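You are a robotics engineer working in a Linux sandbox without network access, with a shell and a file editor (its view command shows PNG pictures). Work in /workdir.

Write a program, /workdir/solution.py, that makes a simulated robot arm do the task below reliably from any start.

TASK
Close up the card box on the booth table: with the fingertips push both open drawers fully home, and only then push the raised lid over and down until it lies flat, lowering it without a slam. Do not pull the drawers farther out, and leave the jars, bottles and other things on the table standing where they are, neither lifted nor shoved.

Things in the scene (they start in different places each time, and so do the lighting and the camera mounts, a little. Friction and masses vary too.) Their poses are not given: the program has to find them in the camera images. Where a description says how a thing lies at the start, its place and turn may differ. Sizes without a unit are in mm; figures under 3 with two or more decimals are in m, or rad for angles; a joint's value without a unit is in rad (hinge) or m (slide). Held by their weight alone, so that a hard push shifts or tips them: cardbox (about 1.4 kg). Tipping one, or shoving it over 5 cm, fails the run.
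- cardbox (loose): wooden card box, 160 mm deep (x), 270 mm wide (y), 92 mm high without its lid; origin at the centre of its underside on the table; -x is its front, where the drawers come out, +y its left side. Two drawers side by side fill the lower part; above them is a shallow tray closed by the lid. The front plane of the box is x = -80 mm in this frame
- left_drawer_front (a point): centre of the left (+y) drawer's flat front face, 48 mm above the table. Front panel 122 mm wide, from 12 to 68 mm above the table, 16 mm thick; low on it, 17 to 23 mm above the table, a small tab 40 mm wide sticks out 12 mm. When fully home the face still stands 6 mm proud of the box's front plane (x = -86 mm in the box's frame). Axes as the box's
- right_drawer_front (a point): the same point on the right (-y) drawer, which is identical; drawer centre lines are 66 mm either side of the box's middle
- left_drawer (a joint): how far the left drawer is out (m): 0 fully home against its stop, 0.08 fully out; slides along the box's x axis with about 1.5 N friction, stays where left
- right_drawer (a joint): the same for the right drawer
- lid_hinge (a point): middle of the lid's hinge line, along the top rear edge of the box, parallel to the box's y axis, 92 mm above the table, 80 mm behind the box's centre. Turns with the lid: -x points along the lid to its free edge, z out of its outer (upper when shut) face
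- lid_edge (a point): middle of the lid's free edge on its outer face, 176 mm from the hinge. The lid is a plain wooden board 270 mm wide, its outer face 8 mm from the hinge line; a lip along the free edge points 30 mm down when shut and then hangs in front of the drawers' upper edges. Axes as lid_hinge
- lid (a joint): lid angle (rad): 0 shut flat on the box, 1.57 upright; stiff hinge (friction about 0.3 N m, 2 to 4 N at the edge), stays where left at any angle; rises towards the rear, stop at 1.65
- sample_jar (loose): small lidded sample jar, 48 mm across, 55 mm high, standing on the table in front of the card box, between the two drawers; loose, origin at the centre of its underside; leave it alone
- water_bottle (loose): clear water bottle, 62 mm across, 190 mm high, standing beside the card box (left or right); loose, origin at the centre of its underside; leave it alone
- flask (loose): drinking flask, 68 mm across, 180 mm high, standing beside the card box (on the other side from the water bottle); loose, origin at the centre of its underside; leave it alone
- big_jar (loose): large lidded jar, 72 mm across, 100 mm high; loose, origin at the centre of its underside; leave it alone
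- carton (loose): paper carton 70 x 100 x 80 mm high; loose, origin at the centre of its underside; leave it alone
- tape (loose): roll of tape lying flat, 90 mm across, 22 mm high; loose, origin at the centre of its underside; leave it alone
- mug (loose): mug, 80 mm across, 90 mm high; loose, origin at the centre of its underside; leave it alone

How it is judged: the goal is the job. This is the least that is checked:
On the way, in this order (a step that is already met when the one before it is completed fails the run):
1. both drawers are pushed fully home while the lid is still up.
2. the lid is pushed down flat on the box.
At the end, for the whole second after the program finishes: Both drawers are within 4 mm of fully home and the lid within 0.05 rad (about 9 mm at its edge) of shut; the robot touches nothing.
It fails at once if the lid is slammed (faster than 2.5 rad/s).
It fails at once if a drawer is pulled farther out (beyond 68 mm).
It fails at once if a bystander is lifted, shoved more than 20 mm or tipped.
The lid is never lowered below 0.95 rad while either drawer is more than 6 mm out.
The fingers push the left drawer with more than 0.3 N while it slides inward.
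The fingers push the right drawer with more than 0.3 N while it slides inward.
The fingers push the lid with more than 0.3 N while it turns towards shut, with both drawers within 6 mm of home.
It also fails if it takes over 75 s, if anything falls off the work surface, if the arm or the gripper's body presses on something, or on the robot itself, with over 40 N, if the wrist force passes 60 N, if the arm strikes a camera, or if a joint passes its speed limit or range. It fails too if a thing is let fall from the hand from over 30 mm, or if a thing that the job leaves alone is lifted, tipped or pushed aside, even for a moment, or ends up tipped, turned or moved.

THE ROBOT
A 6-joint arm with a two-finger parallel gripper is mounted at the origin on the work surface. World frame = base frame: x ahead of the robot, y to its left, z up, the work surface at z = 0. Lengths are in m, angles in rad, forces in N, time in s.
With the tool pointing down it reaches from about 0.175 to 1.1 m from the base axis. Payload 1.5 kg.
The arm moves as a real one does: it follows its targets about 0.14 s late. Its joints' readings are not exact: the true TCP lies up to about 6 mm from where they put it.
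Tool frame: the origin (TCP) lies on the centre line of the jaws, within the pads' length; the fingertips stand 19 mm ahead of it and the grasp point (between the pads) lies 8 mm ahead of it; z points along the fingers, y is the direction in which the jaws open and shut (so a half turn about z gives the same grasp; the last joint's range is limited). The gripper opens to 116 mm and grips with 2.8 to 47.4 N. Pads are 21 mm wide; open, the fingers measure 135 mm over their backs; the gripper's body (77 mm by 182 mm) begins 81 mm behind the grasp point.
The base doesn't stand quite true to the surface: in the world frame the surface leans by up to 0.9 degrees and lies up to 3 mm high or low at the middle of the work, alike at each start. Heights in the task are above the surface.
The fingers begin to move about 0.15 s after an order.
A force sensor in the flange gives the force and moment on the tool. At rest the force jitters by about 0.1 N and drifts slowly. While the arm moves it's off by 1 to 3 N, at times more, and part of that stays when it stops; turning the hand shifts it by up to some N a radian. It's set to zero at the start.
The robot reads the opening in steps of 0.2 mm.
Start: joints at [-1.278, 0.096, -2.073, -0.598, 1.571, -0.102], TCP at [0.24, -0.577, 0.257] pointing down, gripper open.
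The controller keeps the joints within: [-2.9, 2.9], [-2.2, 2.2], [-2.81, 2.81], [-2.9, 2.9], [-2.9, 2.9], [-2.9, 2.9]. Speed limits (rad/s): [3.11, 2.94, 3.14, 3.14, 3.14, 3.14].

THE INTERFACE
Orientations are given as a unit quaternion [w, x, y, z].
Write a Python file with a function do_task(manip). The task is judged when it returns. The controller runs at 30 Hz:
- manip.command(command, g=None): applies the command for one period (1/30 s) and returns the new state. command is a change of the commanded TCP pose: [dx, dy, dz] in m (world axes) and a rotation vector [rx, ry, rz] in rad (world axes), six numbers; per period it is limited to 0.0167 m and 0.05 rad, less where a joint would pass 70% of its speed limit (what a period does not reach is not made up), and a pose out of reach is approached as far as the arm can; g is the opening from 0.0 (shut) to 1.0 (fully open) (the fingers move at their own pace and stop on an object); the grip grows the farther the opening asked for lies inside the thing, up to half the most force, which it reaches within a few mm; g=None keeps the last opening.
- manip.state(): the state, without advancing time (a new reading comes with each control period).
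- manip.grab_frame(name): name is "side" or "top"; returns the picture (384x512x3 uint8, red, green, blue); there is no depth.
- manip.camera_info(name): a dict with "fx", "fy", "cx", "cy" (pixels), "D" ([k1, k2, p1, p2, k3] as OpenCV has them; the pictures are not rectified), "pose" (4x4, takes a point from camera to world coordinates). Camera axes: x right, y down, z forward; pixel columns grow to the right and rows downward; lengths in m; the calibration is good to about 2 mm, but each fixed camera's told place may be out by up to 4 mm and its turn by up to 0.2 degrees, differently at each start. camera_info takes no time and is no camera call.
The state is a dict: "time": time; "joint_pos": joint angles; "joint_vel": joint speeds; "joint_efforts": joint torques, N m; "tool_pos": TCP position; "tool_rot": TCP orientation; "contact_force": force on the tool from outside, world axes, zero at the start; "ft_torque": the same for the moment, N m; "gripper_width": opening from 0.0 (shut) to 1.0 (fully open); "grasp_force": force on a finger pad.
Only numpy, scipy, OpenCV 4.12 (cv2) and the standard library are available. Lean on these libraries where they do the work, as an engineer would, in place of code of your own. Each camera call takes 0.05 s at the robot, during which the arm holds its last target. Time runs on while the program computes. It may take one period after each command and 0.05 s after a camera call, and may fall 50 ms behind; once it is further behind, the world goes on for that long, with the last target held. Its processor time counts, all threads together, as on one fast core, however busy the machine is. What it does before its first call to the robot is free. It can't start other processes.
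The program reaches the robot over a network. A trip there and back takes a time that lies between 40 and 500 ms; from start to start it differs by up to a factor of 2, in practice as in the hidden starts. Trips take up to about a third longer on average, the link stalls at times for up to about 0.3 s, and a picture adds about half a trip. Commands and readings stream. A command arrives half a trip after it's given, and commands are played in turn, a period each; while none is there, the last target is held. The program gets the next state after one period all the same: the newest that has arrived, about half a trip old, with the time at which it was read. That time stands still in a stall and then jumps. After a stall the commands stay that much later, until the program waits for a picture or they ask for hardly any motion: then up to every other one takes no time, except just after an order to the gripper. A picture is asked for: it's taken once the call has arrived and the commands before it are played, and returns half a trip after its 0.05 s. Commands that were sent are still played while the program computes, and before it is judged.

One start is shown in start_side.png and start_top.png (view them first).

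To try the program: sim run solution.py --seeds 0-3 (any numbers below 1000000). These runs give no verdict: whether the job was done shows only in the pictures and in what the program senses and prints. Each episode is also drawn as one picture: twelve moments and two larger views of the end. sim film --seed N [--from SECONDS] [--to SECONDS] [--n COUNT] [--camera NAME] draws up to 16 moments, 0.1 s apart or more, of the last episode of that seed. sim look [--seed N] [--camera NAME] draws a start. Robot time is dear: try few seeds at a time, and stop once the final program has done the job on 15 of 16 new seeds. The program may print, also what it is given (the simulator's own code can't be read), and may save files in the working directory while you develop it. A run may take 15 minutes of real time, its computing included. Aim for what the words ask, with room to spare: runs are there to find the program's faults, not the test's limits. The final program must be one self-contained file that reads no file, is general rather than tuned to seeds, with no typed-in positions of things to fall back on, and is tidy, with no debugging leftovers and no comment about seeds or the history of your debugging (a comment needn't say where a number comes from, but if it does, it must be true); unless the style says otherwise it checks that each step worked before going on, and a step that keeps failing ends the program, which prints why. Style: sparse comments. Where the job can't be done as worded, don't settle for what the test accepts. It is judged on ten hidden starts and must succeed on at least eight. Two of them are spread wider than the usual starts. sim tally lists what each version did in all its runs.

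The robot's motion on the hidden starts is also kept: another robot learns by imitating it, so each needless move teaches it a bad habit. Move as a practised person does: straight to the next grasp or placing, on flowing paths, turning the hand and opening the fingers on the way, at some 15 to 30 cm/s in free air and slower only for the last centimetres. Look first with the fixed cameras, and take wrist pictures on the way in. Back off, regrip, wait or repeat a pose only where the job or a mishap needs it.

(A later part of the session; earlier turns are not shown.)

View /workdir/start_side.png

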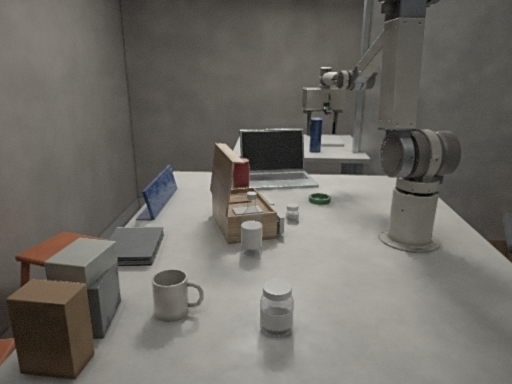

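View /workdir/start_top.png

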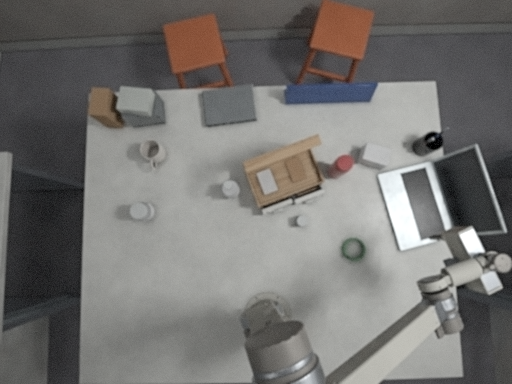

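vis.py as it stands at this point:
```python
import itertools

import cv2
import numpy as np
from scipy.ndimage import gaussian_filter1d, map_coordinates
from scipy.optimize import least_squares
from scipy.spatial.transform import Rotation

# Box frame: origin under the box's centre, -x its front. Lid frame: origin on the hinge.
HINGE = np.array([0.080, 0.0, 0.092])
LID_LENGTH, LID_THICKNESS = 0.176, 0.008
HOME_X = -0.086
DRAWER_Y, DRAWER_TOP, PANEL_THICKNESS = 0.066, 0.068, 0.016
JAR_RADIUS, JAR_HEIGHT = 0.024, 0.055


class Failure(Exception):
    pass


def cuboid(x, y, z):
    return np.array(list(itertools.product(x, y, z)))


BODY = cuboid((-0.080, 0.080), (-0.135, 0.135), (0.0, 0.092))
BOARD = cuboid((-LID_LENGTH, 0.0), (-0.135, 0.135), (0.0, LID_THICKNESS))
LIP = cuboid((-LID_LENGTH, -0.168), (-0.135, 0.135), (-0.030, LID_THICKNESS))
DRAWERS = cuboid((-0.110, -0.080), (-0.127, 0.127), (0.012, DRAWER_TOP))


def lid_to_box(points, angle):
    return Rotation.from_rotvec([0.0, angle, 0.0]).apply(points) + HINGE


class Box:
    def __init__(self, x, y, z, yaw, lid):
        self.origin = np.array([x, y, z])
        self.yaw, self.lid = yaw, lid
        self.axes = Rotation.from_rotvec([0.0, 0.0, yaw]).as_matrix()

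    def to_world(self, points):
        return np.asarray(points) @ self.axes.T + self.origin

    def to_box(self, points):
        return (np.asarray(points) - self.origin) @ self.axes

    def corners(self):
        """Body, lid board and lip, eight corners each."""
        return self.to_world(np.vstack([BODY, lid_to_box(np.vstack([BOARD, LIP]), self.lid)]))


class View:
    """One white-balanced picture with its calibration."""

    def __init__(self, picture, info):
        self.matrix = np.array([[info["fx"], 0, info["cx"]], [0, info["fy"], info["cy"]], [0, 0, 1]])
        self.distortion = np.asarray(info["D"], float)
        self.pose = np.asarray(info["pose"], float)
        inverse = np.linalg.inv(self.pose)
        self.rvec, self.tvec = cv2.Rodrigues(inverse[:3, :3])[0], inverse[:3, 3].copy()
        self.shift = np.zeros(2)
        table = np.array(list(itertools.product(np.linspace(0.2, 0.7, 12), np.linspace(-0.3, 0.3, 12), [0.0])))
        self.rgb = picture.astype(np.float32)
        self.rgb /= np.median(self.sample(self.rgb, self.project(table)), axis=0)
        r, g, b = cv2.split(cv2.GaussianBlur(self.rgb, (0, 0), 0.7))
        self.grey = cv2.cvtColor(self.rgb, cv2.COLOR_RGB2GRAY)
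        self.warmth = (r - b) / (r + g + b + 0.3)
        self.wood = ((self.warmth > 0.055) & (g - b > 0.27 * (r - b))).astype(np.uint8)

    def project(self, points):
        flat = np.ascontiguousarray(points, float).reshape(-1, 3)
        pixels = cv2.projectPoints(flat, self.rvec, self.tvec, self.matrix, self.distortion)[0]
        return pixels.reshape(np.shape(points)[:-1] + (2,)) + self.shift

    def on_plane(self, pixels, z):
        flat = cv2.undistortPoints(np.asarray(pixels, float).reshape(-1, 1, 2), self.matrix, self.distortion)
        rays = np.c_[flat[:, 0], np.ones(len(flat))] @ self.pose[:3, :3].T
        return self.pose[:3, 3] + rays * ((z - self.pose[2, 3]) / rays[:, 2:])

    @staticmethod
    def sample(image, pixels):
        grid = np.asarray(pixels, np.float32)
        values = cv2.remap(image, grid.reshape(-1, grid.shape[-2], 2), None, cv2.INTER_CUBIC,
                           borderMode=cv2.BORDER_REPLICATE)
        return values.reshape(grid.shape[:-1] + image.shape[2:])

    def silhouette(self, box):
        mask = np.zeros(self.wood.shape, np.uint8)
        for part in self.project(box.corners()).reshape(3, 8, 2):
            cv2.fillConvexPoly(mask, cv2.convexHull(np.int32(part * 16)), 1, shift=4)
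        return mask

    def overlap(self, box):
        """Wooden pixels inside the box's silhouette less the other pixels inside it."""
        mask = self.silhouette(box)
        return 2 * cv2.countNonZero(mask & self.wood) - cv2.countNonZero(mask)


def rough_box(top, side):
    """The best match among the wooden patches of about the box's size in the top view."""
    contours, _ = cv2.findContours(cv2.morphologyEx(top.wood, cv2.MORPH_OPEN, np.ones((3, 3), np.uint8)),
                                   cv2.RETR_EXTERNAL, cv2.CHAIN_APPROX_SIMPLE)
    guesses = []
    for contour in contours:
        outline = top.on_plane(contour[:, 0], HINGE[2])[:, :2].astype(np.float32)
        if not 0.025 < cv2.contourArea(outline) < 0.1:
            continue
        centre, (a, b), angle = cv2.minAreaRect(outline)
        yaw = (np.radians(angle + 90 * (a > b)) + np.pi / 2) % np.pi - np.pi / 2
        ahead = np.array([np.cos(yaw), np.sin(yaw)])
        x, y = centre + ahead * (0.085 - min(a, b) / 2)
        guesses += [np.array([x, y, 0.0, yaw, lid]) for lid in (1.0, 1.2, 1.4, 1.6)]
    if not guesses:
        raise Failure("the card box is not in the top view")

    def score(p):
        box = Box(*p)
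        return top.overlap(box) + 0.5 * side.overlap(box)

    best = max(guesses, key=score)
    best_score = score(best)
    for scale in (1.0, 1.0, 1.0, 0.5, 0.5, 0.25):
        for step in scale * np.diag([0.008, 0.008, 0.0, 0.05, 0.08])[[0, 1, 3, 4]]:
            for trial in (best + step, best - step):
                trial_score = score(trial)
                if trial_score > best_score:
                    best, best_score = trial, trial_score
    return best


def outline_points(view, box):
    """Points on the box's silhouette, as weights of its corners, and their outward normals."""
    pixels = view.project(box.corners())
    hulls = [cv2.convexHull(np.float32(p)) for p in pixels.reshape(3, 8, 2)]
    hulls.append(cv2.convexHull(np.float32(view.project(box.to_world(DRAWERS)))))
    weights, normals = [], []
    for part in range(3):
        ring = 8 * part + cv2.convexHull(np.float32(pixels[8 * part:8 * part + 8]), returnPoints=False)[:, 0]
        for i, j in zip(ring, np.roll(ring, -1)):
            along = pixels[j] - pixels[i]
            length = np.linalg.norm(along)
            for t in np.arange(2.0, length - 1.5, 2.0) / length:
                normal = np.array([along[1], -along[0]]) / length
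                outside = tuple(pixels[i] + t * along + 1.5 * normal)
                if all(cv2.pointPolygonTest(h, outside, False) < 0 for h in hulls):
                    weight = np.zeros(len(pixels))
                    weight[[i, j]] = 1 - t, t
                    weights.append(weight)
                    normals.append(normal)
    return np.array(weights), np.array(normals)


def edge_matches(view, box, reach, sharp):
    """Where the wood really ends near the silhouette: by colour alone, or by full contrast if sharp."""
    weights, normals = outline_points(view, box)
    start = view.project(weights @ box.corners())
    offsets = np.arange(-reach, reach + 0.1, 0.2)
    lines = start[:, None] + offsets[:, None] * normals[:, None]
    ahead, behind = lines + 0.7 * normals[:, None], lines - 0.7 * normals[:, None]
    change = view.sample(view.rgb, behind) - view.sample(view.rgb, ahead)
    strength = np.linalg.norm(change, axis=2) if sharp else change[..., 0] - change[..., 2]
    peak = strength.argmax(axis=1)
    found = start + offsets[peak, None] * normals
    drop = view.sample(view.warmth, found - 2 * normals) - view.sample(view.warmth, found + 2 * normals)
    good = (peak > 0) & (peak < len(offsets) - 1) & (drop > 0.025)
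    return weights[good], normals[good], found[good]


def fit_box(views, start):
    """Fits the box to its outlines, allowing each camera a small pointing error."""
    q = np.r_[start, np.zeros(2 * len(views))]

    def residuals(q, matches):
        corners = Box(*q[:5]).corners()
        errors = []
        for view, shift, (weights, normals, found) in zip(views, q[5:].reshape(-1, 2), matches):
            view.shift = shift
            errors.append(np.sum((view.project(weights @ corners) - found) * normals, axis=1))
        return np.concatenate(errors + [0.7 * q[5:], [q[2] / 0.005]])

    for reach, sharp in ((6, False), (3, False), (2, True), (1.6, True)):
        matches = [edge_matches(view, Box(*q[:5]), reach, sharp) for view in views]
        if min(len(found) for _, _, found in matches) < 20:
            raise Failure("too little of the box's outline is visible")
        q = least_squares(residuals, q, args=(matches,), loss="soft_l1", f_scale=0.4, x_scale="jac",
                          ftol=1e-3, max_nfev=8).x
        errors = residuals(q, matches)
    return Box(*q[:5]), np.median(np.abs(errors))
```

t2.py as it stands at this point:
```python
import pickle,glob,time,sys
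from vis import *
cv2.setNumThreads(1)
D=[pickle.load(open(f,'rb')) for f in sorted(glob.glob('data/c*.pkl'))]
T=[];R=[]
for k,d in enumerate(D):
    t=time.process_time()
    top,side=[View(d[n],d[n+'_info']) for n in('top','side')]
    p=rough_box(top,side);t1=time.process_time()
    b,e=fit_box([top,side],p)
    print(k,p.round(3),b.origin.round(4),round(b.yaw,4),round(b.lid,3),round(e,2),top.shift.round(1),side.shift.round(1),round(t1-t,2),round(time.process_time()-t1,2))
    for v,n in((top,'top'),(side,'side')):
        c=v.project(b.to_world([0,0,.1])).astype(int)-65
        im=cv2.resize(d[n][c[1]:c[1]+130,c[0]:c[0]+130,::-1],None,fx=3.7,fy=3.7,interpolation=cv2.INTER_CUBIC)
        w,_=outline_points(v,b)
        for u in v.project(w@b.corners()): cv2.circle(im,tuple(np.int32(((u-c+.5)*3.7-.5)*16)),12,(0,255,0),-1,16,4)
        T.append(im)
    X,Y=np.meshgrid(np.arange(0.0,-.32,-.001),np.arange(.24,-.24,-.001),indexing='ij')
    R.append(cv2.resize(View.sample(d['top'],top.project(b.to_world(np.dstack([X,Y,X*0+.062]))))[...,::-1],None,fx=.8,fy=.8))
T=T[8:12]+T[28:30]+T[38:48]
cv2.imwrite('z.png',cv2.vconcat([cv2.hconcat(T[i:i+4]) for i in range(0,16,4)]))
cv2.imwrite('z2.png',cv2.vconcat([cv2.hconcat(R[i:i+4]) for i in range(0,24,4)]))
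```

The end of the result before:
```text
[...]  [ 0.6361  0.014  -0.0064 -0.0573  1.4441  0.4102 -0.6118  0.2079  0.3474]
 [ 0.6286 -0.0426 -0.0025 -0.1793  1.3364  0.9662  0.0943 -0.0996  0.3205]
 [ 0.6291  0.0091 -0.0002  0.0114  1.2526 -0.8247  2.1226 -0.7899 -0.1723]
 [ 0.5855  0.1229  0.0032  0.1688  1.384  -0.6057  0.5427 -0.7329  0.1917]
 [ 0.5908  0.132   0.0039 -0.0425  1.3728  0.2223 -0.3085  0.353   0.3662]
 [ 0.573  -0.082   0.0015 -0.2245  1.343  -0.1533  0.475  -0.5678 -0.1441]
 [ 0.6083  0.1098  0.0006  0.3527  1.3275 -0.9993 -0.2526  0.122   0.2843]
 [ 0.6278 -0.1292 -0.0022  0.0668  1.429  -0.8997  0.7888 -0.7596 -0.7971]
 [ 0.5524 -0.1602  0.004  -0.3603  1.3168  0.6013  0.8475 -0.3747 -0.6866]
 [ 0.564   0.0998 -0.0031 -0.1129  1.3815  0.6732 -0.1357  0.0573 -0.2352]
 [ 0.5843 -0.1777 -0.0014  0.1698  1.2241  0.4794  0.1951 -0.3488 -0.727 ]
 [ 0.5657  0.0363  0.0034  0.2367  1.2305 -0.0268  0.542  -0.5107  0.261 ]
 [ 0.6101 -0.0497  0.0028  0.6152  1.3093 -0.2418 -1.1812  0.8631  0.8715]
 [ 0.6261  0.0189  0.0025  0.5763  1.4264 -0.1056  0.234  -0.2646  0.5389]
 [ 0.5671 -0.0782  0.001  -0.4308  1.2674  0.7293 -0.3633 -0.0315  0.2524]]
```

```bash
cd /workdir; python - <<'E'
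s=open('vis.py').read()
s=s.replace("(-LID_LENGTH, -0.168)","(-LID_LENGTH, -0.170)")
a=s.index("def outline_points")
s=s[:a]+'''def outline_points(view, box):
    """Points along the visible border of the wood, as weights of the box's corners, and their outward normals."""
    pixels = view.project(box.corners())
    hulls = [cv2.convexHull(np.float32(p)) for p in pixels.reshape(3, 8, 2)]
    hulls.append(cv2.convexHull(np.float32(view.project(box.to_world(DRAWERS)))))
    edges = []
    for first in (0, 8, 16):
        ring = first + cv2.convexHull(np.float32(pixels[first:first + 8]), returnPoints=False)[:, 0]
        edges += zip(ring, np.roll(ring, -1))
    weights, normals = [], []
    for i, j in edges:
        along = pixels[j] - pixels[i]
        length = np.linalg.norm(along)
        for t in np.arange(2.0, length - 1.5, 2.0) / length:
            normal = np.array([along[1], -along[0]]) / length
            outside = tuple(pixels[i] + t * along + 1.5 * normal)
            if all(cv2.pointPolygonTest(hull, outside, False) < 0 for hull in hulls):
                weight = np.zeros(len(pixels))
                weight[[i, j]] = 1 - t, t
                weights.append(weight)
                normals.append(normal)
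    return np.array(weights), np.array(normals)


'''+s[s.index("def edge_matches"):s.index("def fit_box")]+'''def fit_box(views, start):
    """Fits the box to its outlines. Each view may be shifted a little and its edges may look set back."""
    q = np.r_[start, np.zeros(3 * len(views))]

    def edge_errors(q, matches):
        corners = Box(*q[:5]).corners()
        errors = []
        for view, slack, (weights, normals, found) in zip(views, q[5:].reshape(-1, 3), matches):
            view.shift = slack[:2]
            errors.append(np.sum((weights @ view.project(corners) - found) * normals, axis=1) - slack[2])
        return np.concatenate(errors)

    def residuals(q, matches):
        errors = edge_errors(q, matches)
        return np.r_[errors / (1 + (errors / 0.5) ** 2) ** 0.25, 1.5 * q[5:], q[2] / 0.003]

    for reach, sharp in ((6, False), (3, False), (2, True), (1.6, True)):
        matches = [edge_matches(view, Box(*q[:5]), reach, sharp) for view in views]
        if min(len(found) for _, _, found in matches) < 20:
            raise Failure("too little of the box's outline is visible")
        q = least_squares(residuals, q, args=(matches,), x_scale="jac", ftol=1e-3, max_nfev=8).x
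        misfit = np.median(np.abs(edge_errors(q, matches)))
    if misfit > 0.7:
        raise Failure("the pictures do not match the box's shape")
    return Box(*q[:5])


def plan_view(top, box, xs, ys, z):
    """Brightness on a level grid in the box's frame, one row for each x."""
    x, y = np.meshgrid(xs, ys, indexing="ij")
    return top.sample(top.grey, top.project(box.to_world(np.dstack([x, y, np.full_like(x, z)]))))


def drawer_opening(top, box, y):
    """Seen from above, the front panel is a bright strip just ahead of the drawer's dark inside."""
    xs = np.arange(-0.180, -0.060, 0.001)
    profile = plan_view(top, box, xs, y + np.linspace(-0.05, 0.05, 25), DRAWER_TOP).mean(axis=1)
    panel = round(PANEL_THICKNESS / 0.001)
    faces = np.flatnonzero(xs <= HOME_X)
    contrast = [profile[i + 3:i + panel - 2].min() - profile[i + panel + 2:i + panel + 6].mean() for i in faces]
    face = faces[np.argmax(contrast)]
    if max(contrast) < 0.1:
        raise Failure("a drawer's front is not visible")
    face += np.argmin(np.gradient(profile)[face + panel - 4:face + panel + 5]) - 4
    return HOME_X - xs[face]


def find_jar(top, box):
    """The jar's lid is a disc brighter than its rim. Returns its centre in the box's frame."""
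    step = 0.002
    xs, ys = np.arange(-0.300, -0.120, step), np.arange(-0.090, 0.090, step)
    image = cv2.GaussianBlur(plan_view(top, box, xs, ys, JAR_HEIGHT), (0, 0), 1.0)
    slope_x, slope_y = np.gradient(image)
    radius = round((JAR_RADIUS - 0.002) / step)
    rows, columns = len(xs) - 2 * radius, len(ys) - 2 * radius
    votes = []
    for angle in np.linspace(0, 2 * np.pi, 32, endpoint=False):
        c, s = np.cos(angle), np.sin(angle)
        i, j = round(radius * (1 + c)), round(radius * (1 + s))
        votes.append(np.tanh(-(c * slope_x + s * slope_y)[i:i + rows, j:j + columns] / 0.01))
    score = np.mean(votes, axis=0)
    i, j = np.unravel_index(score.argmax(), score.shape)
    if score[i, j] < 0.4:
        raise Failure("the sample jar is not visible")
    return np.array([xs[i + radius], ys[j + radius]])
'''
s=s.replace("from scipy.ndimage import gaussian_filter1d, map_coordinates\n","")
open('vis.py','w').write(s)
E
cat > t2.py <<'E'
import pickle,glob,time,sys
from vis import *
np.set_printoptions(suppress=True,precision=1,linewidth=150)
cv2.setNumThreads(1)
G=np.load('glob.npy')[6:].reshape(-1,9)
D=[pickle.load(open(f,'rb')) for f in sorted(glob.glob('data/c*.pkl'))]
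T=[];R=[]
for k,d in enumerate(D):
    t=time.process_time()
    top,side=[View(d[n],d[n+'_info']) for n in('top','side')]
    b=fit_box([top,side],rough_box(top,side))
    o=np.array([drawer_opening(top,b,y) for y in(.066,-.066)]);j=find_jar(top,b)
    print(k,(np.r_[b.origin,b.yaw,b.lid]-G[k%24,:5])*1000,top.shift,side.shift,o*1000,j*1000,round(time.process_time()-t,2))
    X,Y=np.meshgrid(np.arange(0.0,-.32,-.001),np.arange(.24,-.24,-.001),indexing='ij')
    im=View.sample(d['top'],top.project(b.to_world(np.dstack([X,Y,X*0+.062]))))[...,::-1].copy()
    for oo,c in zip(o,(174,306)): cv2.line(im,(c-20,int(86+oo*1000)),(c+20,int(86+oo*1000)),(0,0,255))
    cv2.line(im,(80,80),(400,80),(0,255,0))
    cv2.circle(im,(int(240-j[1]*1000),int(-j[0]*1000)),3,(0,0,255),-1)
    R.append(im[30:260,80:400])
cv2.imwrite('z2.png',cv2.vconcat([cv2.hconcat(R[i:i+6]) for i in range(0,24,6)]))
E
OMP_NUM_THREADS=1 python t2.py
```

View /workdir/z2.png

```text
0 [ -1.3  -2.2   1.2  -4.5 -10.3] [ 0.2 -0.5] [0.6 0.6] [46. 50.] [-188.    4.] 0.11
1 [ -0.8  -2.7   0.5  -2.3 -12.4] [ 0.2 -0.2] [0.1 0.2] [30. 53.] [-198.   -2.] 0.09
2 [ -0.8   0.1   1.1  -1.4 -17.3] [ 0.  -0.1] [ 0.1 -0.1] [30. 50.] [-194.   10.] 0.16
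3 [  0.4  -5.3  -2.2  -2.4 -16.9] [-0.  -0.2] [ 0.2 -0.2] [47. 34.] [-186.   -6.] 0.14
4 [ -0.2  -2.4   1.2  -5.8 -12.9] [0.3 0.2] [-0.3  0.3] [41. 33.] [-198.    6.] 0.15
5 [ -0.4  -1.9  -1.5  -6.7 -10.2] [0.2 0.4] [-0.5  0.3] [17. 27.] [-192.  -10.] 0.1
6 [-1.  -1.   2.6 -4.3 -7.4] [0.4 1.9] [-1.4 -0.1] [42. 35.] [-176.    8.] 0.13
7 [  2.8  -1.2   1.1   0.8 -26.1] [0.  0.7] [-0.6 -0.2] [28. 47.] [-186.    8.] 0.14
8 [  1.4   2.9   0.6   0.9 -29.2] [-0.4  0.2] [-0.1 -0.4] [40. 23.] [-182.  -12.] 0.11
9 [-1.3 -0.   2.4 -6.9 -9.6] [ 0.5 -0.3] [0.1 0.7] [43. 50.] [-186.  -10.] 0.12
10 [ -0.6  -3.    0.5  -0.3 -14.5] [0.4 0.1] [-0.1  0.5] [24. 34.] [-190.    0.] 0.1
11 [  0.6   2.8   2.   -2.9 -26.3] [-0.2  0.7] [-0.6 -0.3] [28. 54.] [-198.    8.] 0.09
12 [  0.6  -0.4  -1.5   0.4 -22.4] [-0.2  0.5] [-0.6 -0.3] [30. 27.] [-196.   10.] 0.09
13 [-1.  -1.6 -1.9 -3.8 -8.8] [-0.1 -0.2] [ 0.2 -0.1] [20. 50.] [-194.   10.] 0.09
14 [ -0.1  -2.6  -0.4  -1.5 -10.7] [-0.   0.5] [-0.5 -0.2] [26. 29.] [-190.    6.] 0.11
15 [ -1.    2.    0.1   2.3 -14. ] [-0.3 -0.3] [0.2 0. ] [49. 19.] [-192.   -2.] 0.09
16 [ -0.2   3.5   3.4  -7.7 -15. ] [-0.2  0.4] [-0.4 -0.3] [44. 23.] [-192.  -14.] 0.1
17 [-1.6 -3.1 -0.8 -4.5 -6.3] [-0.   0.6] [-0.5 -0.7] [28. 34.] [-190.    8.] 0.11
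18 [ -0.9  -2.2   1.3  -1.7 -10.8] [ 0.3 -0.2] [0.  0.3] [52. 38.] [-190.    0.] 0.09
19 [ -0.9  -1.6   2.2  -1.  -12.4] [0.  0.2] [-0.3 -0.3] [38. 36.] [-190.   -6.] 0.09
20 [  0.4  -1.4  -2.   -1.8 -13.3] [-0.2  0.6] [-0.6 -0.2] [34. 23.] [-188.    4.] 0.12
21 [ -1.    0.6  -1.5   1.2 -14.8] [-0.1 -0.9] [0.7 0.1] [43. 39.] [-182.   -4.] 0.1
22 [ -0.2   0.   -2.1   0.6 -18.8] [-0.1  0.2] [-0.2 -0.1] [34. 53.] [-186.  -12.] 0.09
23 [-0.6 -2.9 -0.9 -4.1 -7.9] [ 0.2 -0.2] [0.  0.1] [43. 49.] [-192.    4.] 0.1
```

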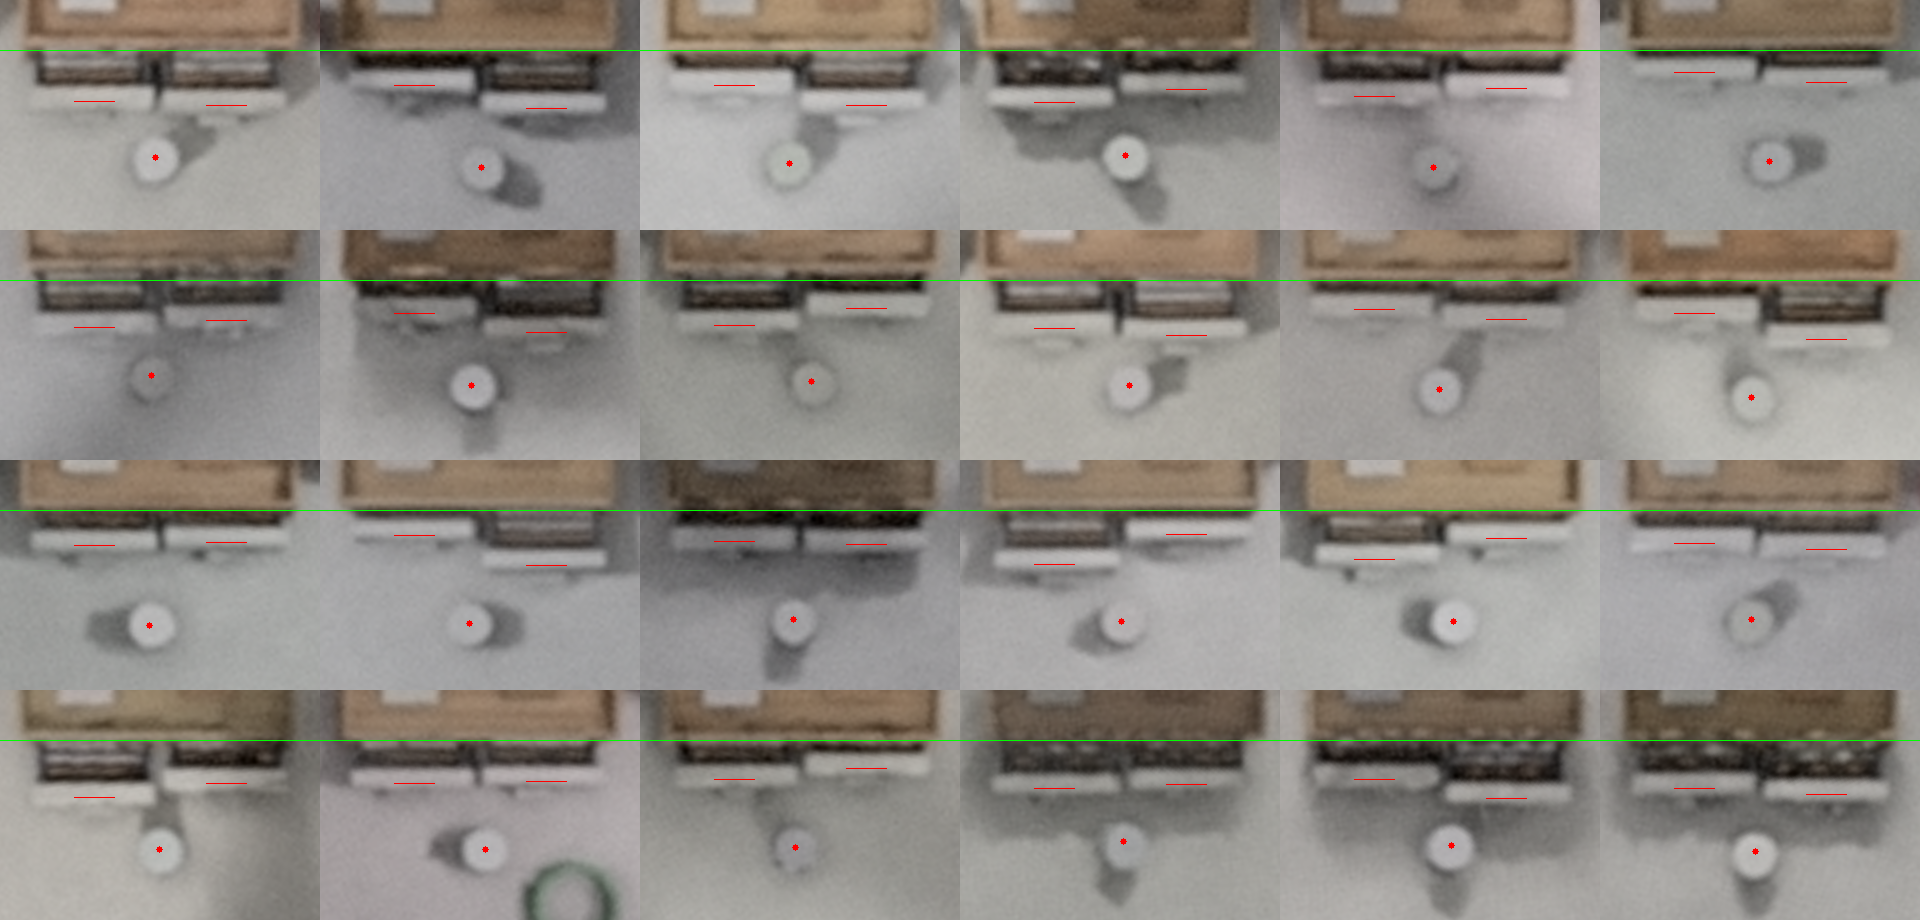

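```bash
cd /workdir; cat > t4.py <<'E'
import pickle,glob
from vis import *
np.set_printoptions(suppress=True,precision=2,linewidth=250)
D=[pickle.load(open(f,'rb')) for f in sorted(glob.glob('data/c*.pkl'))]
T=[]
for k in (0,6,7,11):
    d=D[k]
    top,side=[View(d[n],d[n+'_info']) for n in('top','side')]
    b=fit_box([top,side],rough_box(top,side))
    xs=np.arange(-.16,-.06,.002)
    print(k,drawer_opening(top,b,.066));print(dict(zip((xs*1000).round().astype(int).tolist(),(100*plan_view(top,b,xs,.066+np.linspace(-.05,.05,25),.068).mean(1)).astype(int).tolist())))
    for v,n in((top,'top'),):
        c=v.project(b.to_world([0,0,.1])).astype(int)-55
        im=cv2.resize(d[n][c[1]:c[1]+110,c[0]:c[0]+110,::-1],None,fx=8,fy=8,interpolation=cv2.INTER_CUBIC)
        w,_,f=edge_matches(v,b,1.6,True)
        for u in v.project(w@b.corners()): cv2.circle(im,tuple(np.int32(((u-c+.5)*8-.5)*16)),24,(0,255,0),-1,16,4)
        for u in f: cv2.circle(im,tuple(np.int32(((u-c+.5)*8-.5)*16)),24,(0,0,255),-1,16,4)
        T.append(im)
cv2.imwrite('z.png',cv2.vconcat([cv2.hconcat(T[i:i+2]) for i in (0,2)]))
E
python t4.py
```

View /workdir/z.png

```text
0 0.04599999999999996
{-160: 93, -158: 92, -156: 91, -154: 90, -152: 90, -150: 90, -148: 89, -146: 87, -144: 86, -142: 86, -140: 88, -138: 92, -136: 96, -134: 99, -132: 101, -130: 102, -128: 103, -126: 104, -124: 104, -122: 102, -120: 94, -118: 80, -116: 61, -114: 42, -112: 33, -110: 36, -108: 44, -106: 49, -104: 49, -102: 48, -100: 53, -98: 62, -96: 71, -94: 76, -92: 74, -90: 69, -88: 66, -86: 67, -84: 70, -82: 74, -80: 76, -78: 78, -76: 80, -74: 82, -72: 82, -70: 77, -68: 71, -66: 64, -64: 62, -62: 63}
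6 0.041999999999999954
{-160: 98, -158: 97, -156: 96, -154: 95, -152: 95, -150: 94, -148: 94, -146: 94, -144: 94, -142: 93, -140: 92, -138: 91, -136: 92, -134: 95, -132: 99, -130: 103, -128: 105, -126: 106, -124: 107, -122: 108, -120: 108, -118: 105, -116: 97, -114: 83, -112: 65, -110: 47, -108: 36, -106: 36, -104: 42, -102: 48, -100: 50, -98: 48, -96: 50, -94: 58, -92: 69, -90: 76, -88: 77, -86: 71, -84: 64, -82: 62, -80: 67, -78: 73, -76: 76, -74: 73, -72: 69, -70: 69, -68: 75, -66: 82, -64: 85, -62: 82}
7 0.02799999999999994
{-160: 74, -158: 74, -156: 73, -154: 73, -152: 72, -150: 72, -148: 71, -146: 70, -144: 70, -142: 69, -140: 68, -138: 67, -136: 65, -134: 64, -132: 62, -130: 59, -128: 57, -126: 57, -124: 60, -122: 63, -120: 67, -118: 71, -116: 72, -114: 72, -112: 73, -110: 74, -108: 76, -106: 77, -104: 76, -102: 71, -100: 60, -98: 46, -96: 32, -94: 23, -92: 19, -90: 20, -88: 22, -86: 25, -84: 28, -82: 33, -80: 39, -78: 45, -76: 51, -74: 56, -72: 59, -70: 59, -68: 56, -66: 52, -64: 49, -62: 48}
11 0.02799999999999994
{-160: 101, -158: 101, -156: 101, -154: 101, -152: 100, -150: 100, -148: 99, -146: 98, -144: 97, -142: 96, -140: 94, -138: 93, -136: 92, -134: 91, -132: 91, -130: 91, -128: 90, -126: 90, -124: 91, -122: 93, -120: 96, -118: 99, -116: 101, -114: 102, -112: 101, -110: 101, -108: 102, -106: 102, -104: 101, -102: 94, -100: 82, -98: 64, -96: 46, -94: 31, -92: 25, -90: 28, -88: 35, -86: 45, -84: 54, -82: 64, -80: 72, -78: 77, -76: 77, -74: 74, -72: 69, -70: 64, -68: 62, -66: 62, -64: 62, -62: 61}
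```

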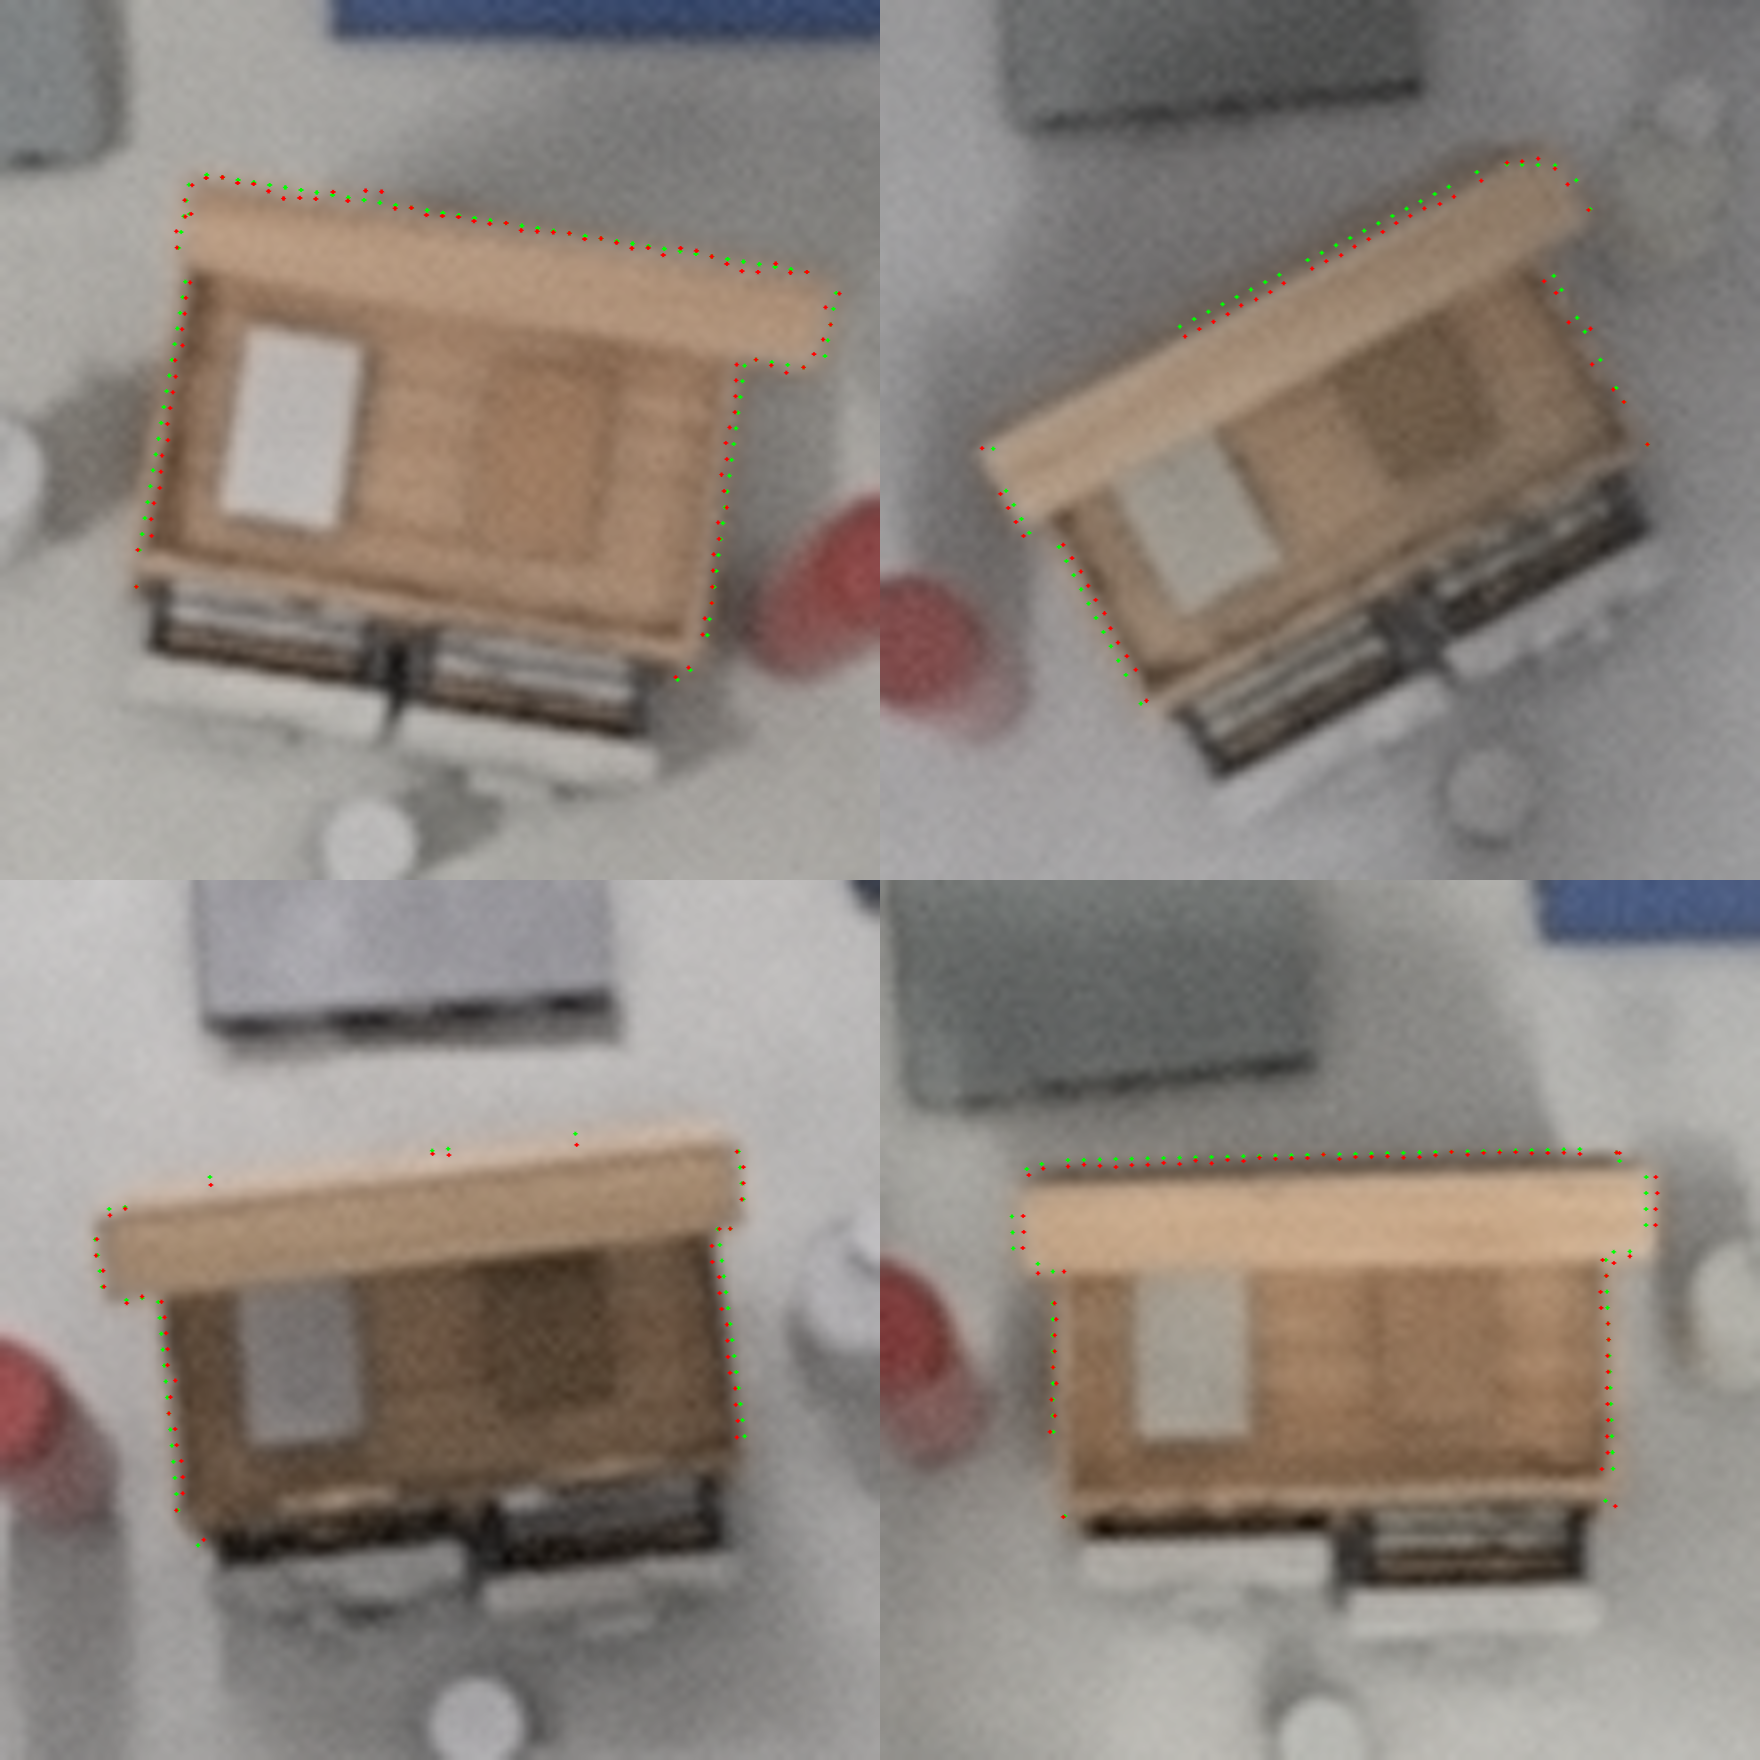

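```bash
cd /workdir; python - <<'E'
s=open('vis.py').read()
s=s.replace('''

def lid_to_box''','''RAIL = np.array([[-0.080, -0.127, 0.072], [-0.080, 0.127, 0.072]])
# Edges that are always plain from above, as pairs of Box.corners(): both sides of the lip, and the front rail.
CREASES = ((16, 18), (17, 19), (24, 25))


def lid_to_box''')
s=s.replace('''        """Body, lid board and lip, eight corners each."""
        return self.to_world(np.vstack([BODY, lid_to_box(np.vstack([BOARD, LIP]), self.lid)]))''','''        """Eight corners each of body, lid board and lip, then the ends of the rail above the drawers."""
        return self.to_world(np.vstack([BODY, lid_to_box(np.vstack([BOARD, LIP]), self.lid), RAIL]))''')
s=s.replace("self.project(box.corners()).reshape(3, 8, 2)","self.project(box.corners()[:24]).reshape(3, 8, 2)")
s=s.replace("        self.shift = np.zeros(2)\n","        self.overhead = self.pose[2, 2] < -0.8\n        self.shift = np.zeros(2)\n")
s=s[:s.index("def outline_points")]+'''def edge_points(pixels, edges):
    """Points along edges, as weights of the corners, and the edges' normals in the picture."""
    weights, normals = [], []
    for i, j in edges:
        along = pixels[j] - pixels[i]
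        length = np.linalg.norm(along)
        for t in np.arange(2.0, length - 1.5, 2.0) / length:
            weight = np.zeros(len(pixels))
            weight[[i, j]] = 1 - t, t
            weights.append(weight)
            normals.append(np.array([along[1], -along[0]]) / length)
    return np.array(weights), np.array(normals)


def edge_matches(view, box, reach, sharp):
    """Pairs points on the model's edges with the picture's: by colour alone, or by full contrast if sharp."""
    pixels = view.project(box.corners())
    parts = np.float32(pixels[:24]).reshape(3, 8, 2)
    hulls = [cv2.convexHull(p) for p in (*parts, np.float32(view.project(box.to_world(DRAWERS))))]
    rings = [8 * k + cv2.convexHull(p, returnPoints=False)[:, 0] for k, p in enumerate(parts)]
    edges = [edge for ring in rings for edge in zip(ring, np.roll(ring, -1))]
    use_creases = sharp and view.overhead
    if use_creases:
        # The rear outline can lie within a pixel or two of the lip, so the creases replace the edges along y.
        edges = [(i, j) for i, j in edges if i ^ j != 2]
    weights, normals = edge_points(pixels, edges)
    outer = [all(cv2.pointPolygonTest(hull, tuple(point), False) < 0 for hull in hulls)
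             for point in weights @ pixels + 1.5 * normals]
    weights, normals = weights[outer], normals[outer]
    border = np.ones(len(weights))
    if use_creases:
        crease_weights, crease_normals = edge_points(pixels, CREASES)
        weights, normals = np.r_[weights, crease_weights], np.r_[normals, crease_normals]
        border = np.r_[border, np.zeros(len(crease_weights))]

    offsets = np.arange(-reach, reach + 0.1, 0.2)
    lines = (weights @ pixels)[:, None] + offsets[:, None] * normals[:, None]
    half_step = 0.7 * normals[:, None]
    change = view.sample(view.rgb, lines - half_step) - view.sample(view.rgb, lines + half_step)
    peak = (np.linalg.norm(change, axis=2) if sharp else change[..., 0] - change[..., 2]).argmax(axis=1)
    found = lines[np.arange(len(peak)), peak]
    wood_ends = view.sample(view.warmth, found - 2 * normals) - view.sample(view.warmth, found + 2 * normals) > 0.025
    good = (peak > 0) & (peak < len(offsets) - 1) & (wood_ends | (border == 0))
    return weights[good], normals[good], found[good], border[good]


'''+s[s.index("def fit_box"):]
s=s.replace("(weights, normals, found) in zip","(weights, normals, found, border) in zip").replace("- slack[2])","- slack[2] * border)").replace("min(len(found) for _, _, found in matches)","min(len(match[0]) for match in matches)").replace("(2, True), (1.6, True)","(2.4, True), (1.6, True)")
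open('vis.py','w').write(s)
E
OMP_NUM_THREADS=1 python t2.py
cat > mot.py <<'E'


PERIOD = 1 / 30
TIP_AHEAD, PAD_WIDTH = 0.019, 0.021
PUSH_HEIGHT, PUSH_TILT = 0.048, 0.26
LID_RADIUS = 0.150
TRAVEL_HEIGHT = 0.235


def hand_rotation(box, tilt):
    """Jaws along the box's width; the fingers point down, and by tilt towards its rear."""
    return Rotation.from_euler("ZYX", [box.yaw, -tilt, np.pi])


def rounded(points, radius):
    """A dense path through a polyline with its corners rounded off."""
    points = np.asarray(points, float)
    t = np.linspace(0, 1, 25)[:, None]
    path = [points[:1]]
    for before, corner, after, r in zip(points, points[1:], points[2:], radius):
        a, b = (corner + (p - corner) * min(1.0, r / np.linalg.norm(p - corner)) for p in (before, after))
        path.append((1 - t) ** 2 * a + 2 * t * (1 - t) * corner + t ** 2 * b)
    return np.vstack(path + [points[-1:]])


class Arm:
    def __init__(self, manip):
        self.manip = manip
        self.state = manip.state()
        self.position = np.array(self.state["tool_pos"])
        self.rotation = Rotation.from_quat(self.state["tool_rot"], scalar_first=True)

    def step(self, position, rotation):
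        self.state = self.manip.command(np.r_[position - self.position, (rotation * self.rotation.inv()).as_rotvec()], 1.0)
        self.position, self.rotation = position, rotation
        LOG.append((PH[0],position,self.state))

    def go(self,path,v,rot=None,off=None,stop=None,v1=0.01,v0=0.01):
        s=np.r_[0,np.cumsum(np.linalg.norm(np.diff(path,axis=0),axis=1))]
        r0=self.rotation; dr=((rot if rot is not None else r0)*r0.inv()).as_rotvec()
        u=0
        while u<s[-1]:
            u=min(s[-1],u+PERIOD*min(v,np.sqrt(v0**2+2*.5*u),np.sqrt(v1**2+2*.4*(s[-1]-u))))
            f=min(1,u/s[-1]/.85); f=f*f*(3-2*f)
            self.step(np.array([np.interp(u,s,c) for c in path.T]),Rotation.from_rotvec(dr*f)*r0)
            if stop and stop(): return
    def hold(self,n):
        for _ in range(n): self.step(self.position,self.rotation)
LOG=[];PH=[0]
def do_task(manip):
    import pickle,time
    top,side=[View(manip.grab_frame(n),manip.camera_info(n)) for n in('top','side')]
    box=fit_box([top,side],rough_box(top,side))
    o=[drawer_opening(top,box,y) for y in(DRAWER_Y,-DRAWER_Y)];jar=find_jar(top,box)
    print(box.origin,box.yaw,box.lid,o,jar)
    arm=Arm(manip)
    y=jar[1]
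    R=hand_rotation(box,PUSH_TILT);off=R.apply([PAD_WIDTH/2,0,TIP_AHEAD])
    W=lambda x,z:box.to_world([x,y,z])-off
    xe=HOME_X-max(o)-.02
    arm.go(rounded([arm.position,W(xe-.02,.24),W(xe,PUSH_HEIGHT)],[.16]),.28,R)
    PH[0]=1
    arm.go(np.array([arm.position,W(HOME_X-.010,PUSH_HEIGHT)]),.04)
    PH[0]=2
    arm.go(np.array([arm.position,W(HOME_X+.010,PUSH_HEIGHT)]),.01)
    arm.hold(20)
    PH[0]=3
    R=hand_rotation(box,0);off=R.apply([-PAD_WIDTH/2,0,TIP_AHEAD])
    L=lambda a:box.to_world(lid_to_box([-LID_RADIUS,y,LID_THICKNESS],a))-off
    lip=lid_to_box(LIP,box.lid);zt=lip[:,2].max()+.03
    a0=box.lid+.13
    xb=lid_to_box([-LID_RADIUS,y,LID_THICKNESS],a0)[0]
    arm.go(rounded([arm.position,W(-.115,.06),W(-.115,zt),W(xb+.01,zt),L(a0)],[.012,.08,.03]),.25,R)
    PH[0]=4
    arm.go(np.array([L(a) for a in np.linspace(a0,.1,60)]),.12)
    PH[0]=5
    f0=arm.state['contact_force'][2]
    arm.go(np.array([L(a) for a in np.linspace(.1,-.08,10)]),.007,stop=lambda:arm.state['contact_force'][2]>f0+8)
    arm.hold(20)
    PH[0]=6
    arm.go(np.array([arm.position,arm.position+[0,0,.06]]),.2)
    arm.hold(15)
    pickle.dump((box.origin,box.yaw,box.lid,o,LOG),open('/workdir/data/l%d.pkl'%time.time_ns(),'wb'))
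E
cat vis.py mot.py > exp.py; sim run exp.py --seeds 0-1
```

```text
0 [-2.3 -1.7  1.4 -2.5 -9.2] [ 0.2 -0.3] [0.4 0.7] [44. 48.] [-186.    4.] 0.13
1 [-1.4 -2.6  0.7 -2.7 -9.4] [0.3 0.1] [-0.   0.2] [28. 51.] [-198.   -4.] 0.11
2 [ -2.1   0.5   1.4  -0.5 -10.7] [0.1 0.3] [-0.1 -0. ] [27. 47.] [-190.   10.] 0.12
3 [  0.3  -5.   -2.2  -2.7 -16.8] [-0.1 -0.3] [ 0.2 -0.2] [47. 34.] [-184.   -6.] 0.12
4 [ -2.5   0.1   1.3 -12.4   0.4] [0.2 0.7] [-0.7  0.3] [37. 28.] [-192.    4.] 0.12
5 [  1.1  -2.4  -1.3   3.6 -23.3] [0.2 0.3] [-0.4  0.2] [18. 30.] [-194.   -8.] 0.11
6 [ 0.1  1.3  4.7  6.1 13. ] [0.2 0.4] [-0.2 -0.2] [49. 44.] [-184.   10.] 0.11
7 [  2.7  -0.9   0.9  -0.5 -30.6] [0.1 0.7] [-0.7 -0.3] [28. 48.] [-186.    6.] 0.11
8 [  5.    3.4   0.5   3.  -60.6] [-0.4 -0. ] [-0.  -0.4] [44. 27.] [-188.  -12.] 0.12
9 [ -1.6   0.    2.9  -3.9 -13.5] [0.6 0. ] [-0.1  0.8] [41. 49.] [-186.   -8.] 0.11
10 [-1.7 -2.5  0.4 -2.8 -8.6] [0.4 0.3] [-0.3  0.5] [22. 32.] [-186.   -2.] 0.11
11 [ -0.5   2.4   1.9  -0.5 -29.9] [-0.2  1.3] [-1.1 -0.3] [24. 51.] [-194.    8.] 0.12
12 [  0.8  -0.6  -1.9   0.9 -21.3] [-0.3  0.5] [-0.6 -0.3] [31. 27.] [-196.   10.] 0.11
13 [ -0.   -2.3  -2.1  -1.9 -15.4] [-0.2 -0.5] [ 0.3 -0.2] [22. 52.] [-196.   12.] 0.11
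14 [ -0.7  -2.3  -0.5  -4.9 -10.3] [-0.1  0.6] [-0.6 -0.2] [25. 28.] [-190.    6.] 0.1
15 [ -0.2   1.8  -0.2   4.3 -19.8] [-0.3 -0.4] [ 0.2 -0. ] [50. 20.] [-194.    0.] 0.11
16 [ -1.3   3.1   3.2  -6.6 -14.7] [-0.2  0.8] [-0.7 -0.4] [42. 21.] [-188.  -14.] 0.11
17 [-3.5 -2.2 -0.9 -4.9  3.1] [-0.1  0.9] [-0.8 -0.7] [25. 31.] [-188.    8.] 0.11
18 [ -1.   -2.2   1.    2.5 -13.6] [0.2 0. ] [-0.1  0.3] [51. 37.] [-190.    0.] 0.11
19 [-3.2 -2.3  2.4 -1.   9.6] [0.1 0.7] [-0.6 -0.2] [33. 31.] [-186.   -6.] 0.11
20 [-1.2 -2.1 -2.  -5.5  6.4] [-0.1  1.1] [-0.8 -0.1] [31. 20.] [-184.    4.] 0.12
21 [-1.4 -0.5 -2.1  1.4 -8.6] [-0.1 -0.8] [0.7 0.1] [42. 37.] [-180.   -4.] 0.12
22 [ -0.7  -0.7  -2.    0.7 -11.9] [-0.   0.3] [-0.3  0. ] [33. 52.] [-186.  -10.] 0.11
23 [-2.8 -1.1 -1.1 -4.9  3. ] [0.1 0.4] [-0.4 -0. ] [38. 44.] [-188.    4.] 0.1
seed 0: ran (16.65 s, 0.1 s of it while the program computed)
  peaks (forces smoothed over 0.04 s; joint_speed as a share of its limit): {'wrist_N': 20.87, 'joint_speed': 0.37}
  printed:
    [ 0.62277825 -0.14245771 -0.00223021] -0.17175309461863172 1.3711352165847317 [np.float64(0.043999999999999956), np.float64(0.04799999999999996)] [-0.186  0.004]
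seed 1: ran (17.16 s, 0.07 s of it while the program computed)
  peaks (forces smoothed over 0.04 s; joint_speed as a share of its limit): {'wrist_N': 20.39, 'joint_speed': 0.36}
  printed:
    [ 0.63477417 -0.02845251  0.0011244 ] 0.18668677714621237 1.3296954112837118 [np.float64(0.02699999999999994), np.float64(0.04699999999999996)] [-0.19  0.01]
seed 0 drawn, picture: /workdir/pics/film_26_0.png
seed 1 drawn, picture: /workdir/pics/film_26_1.png
2 run
```

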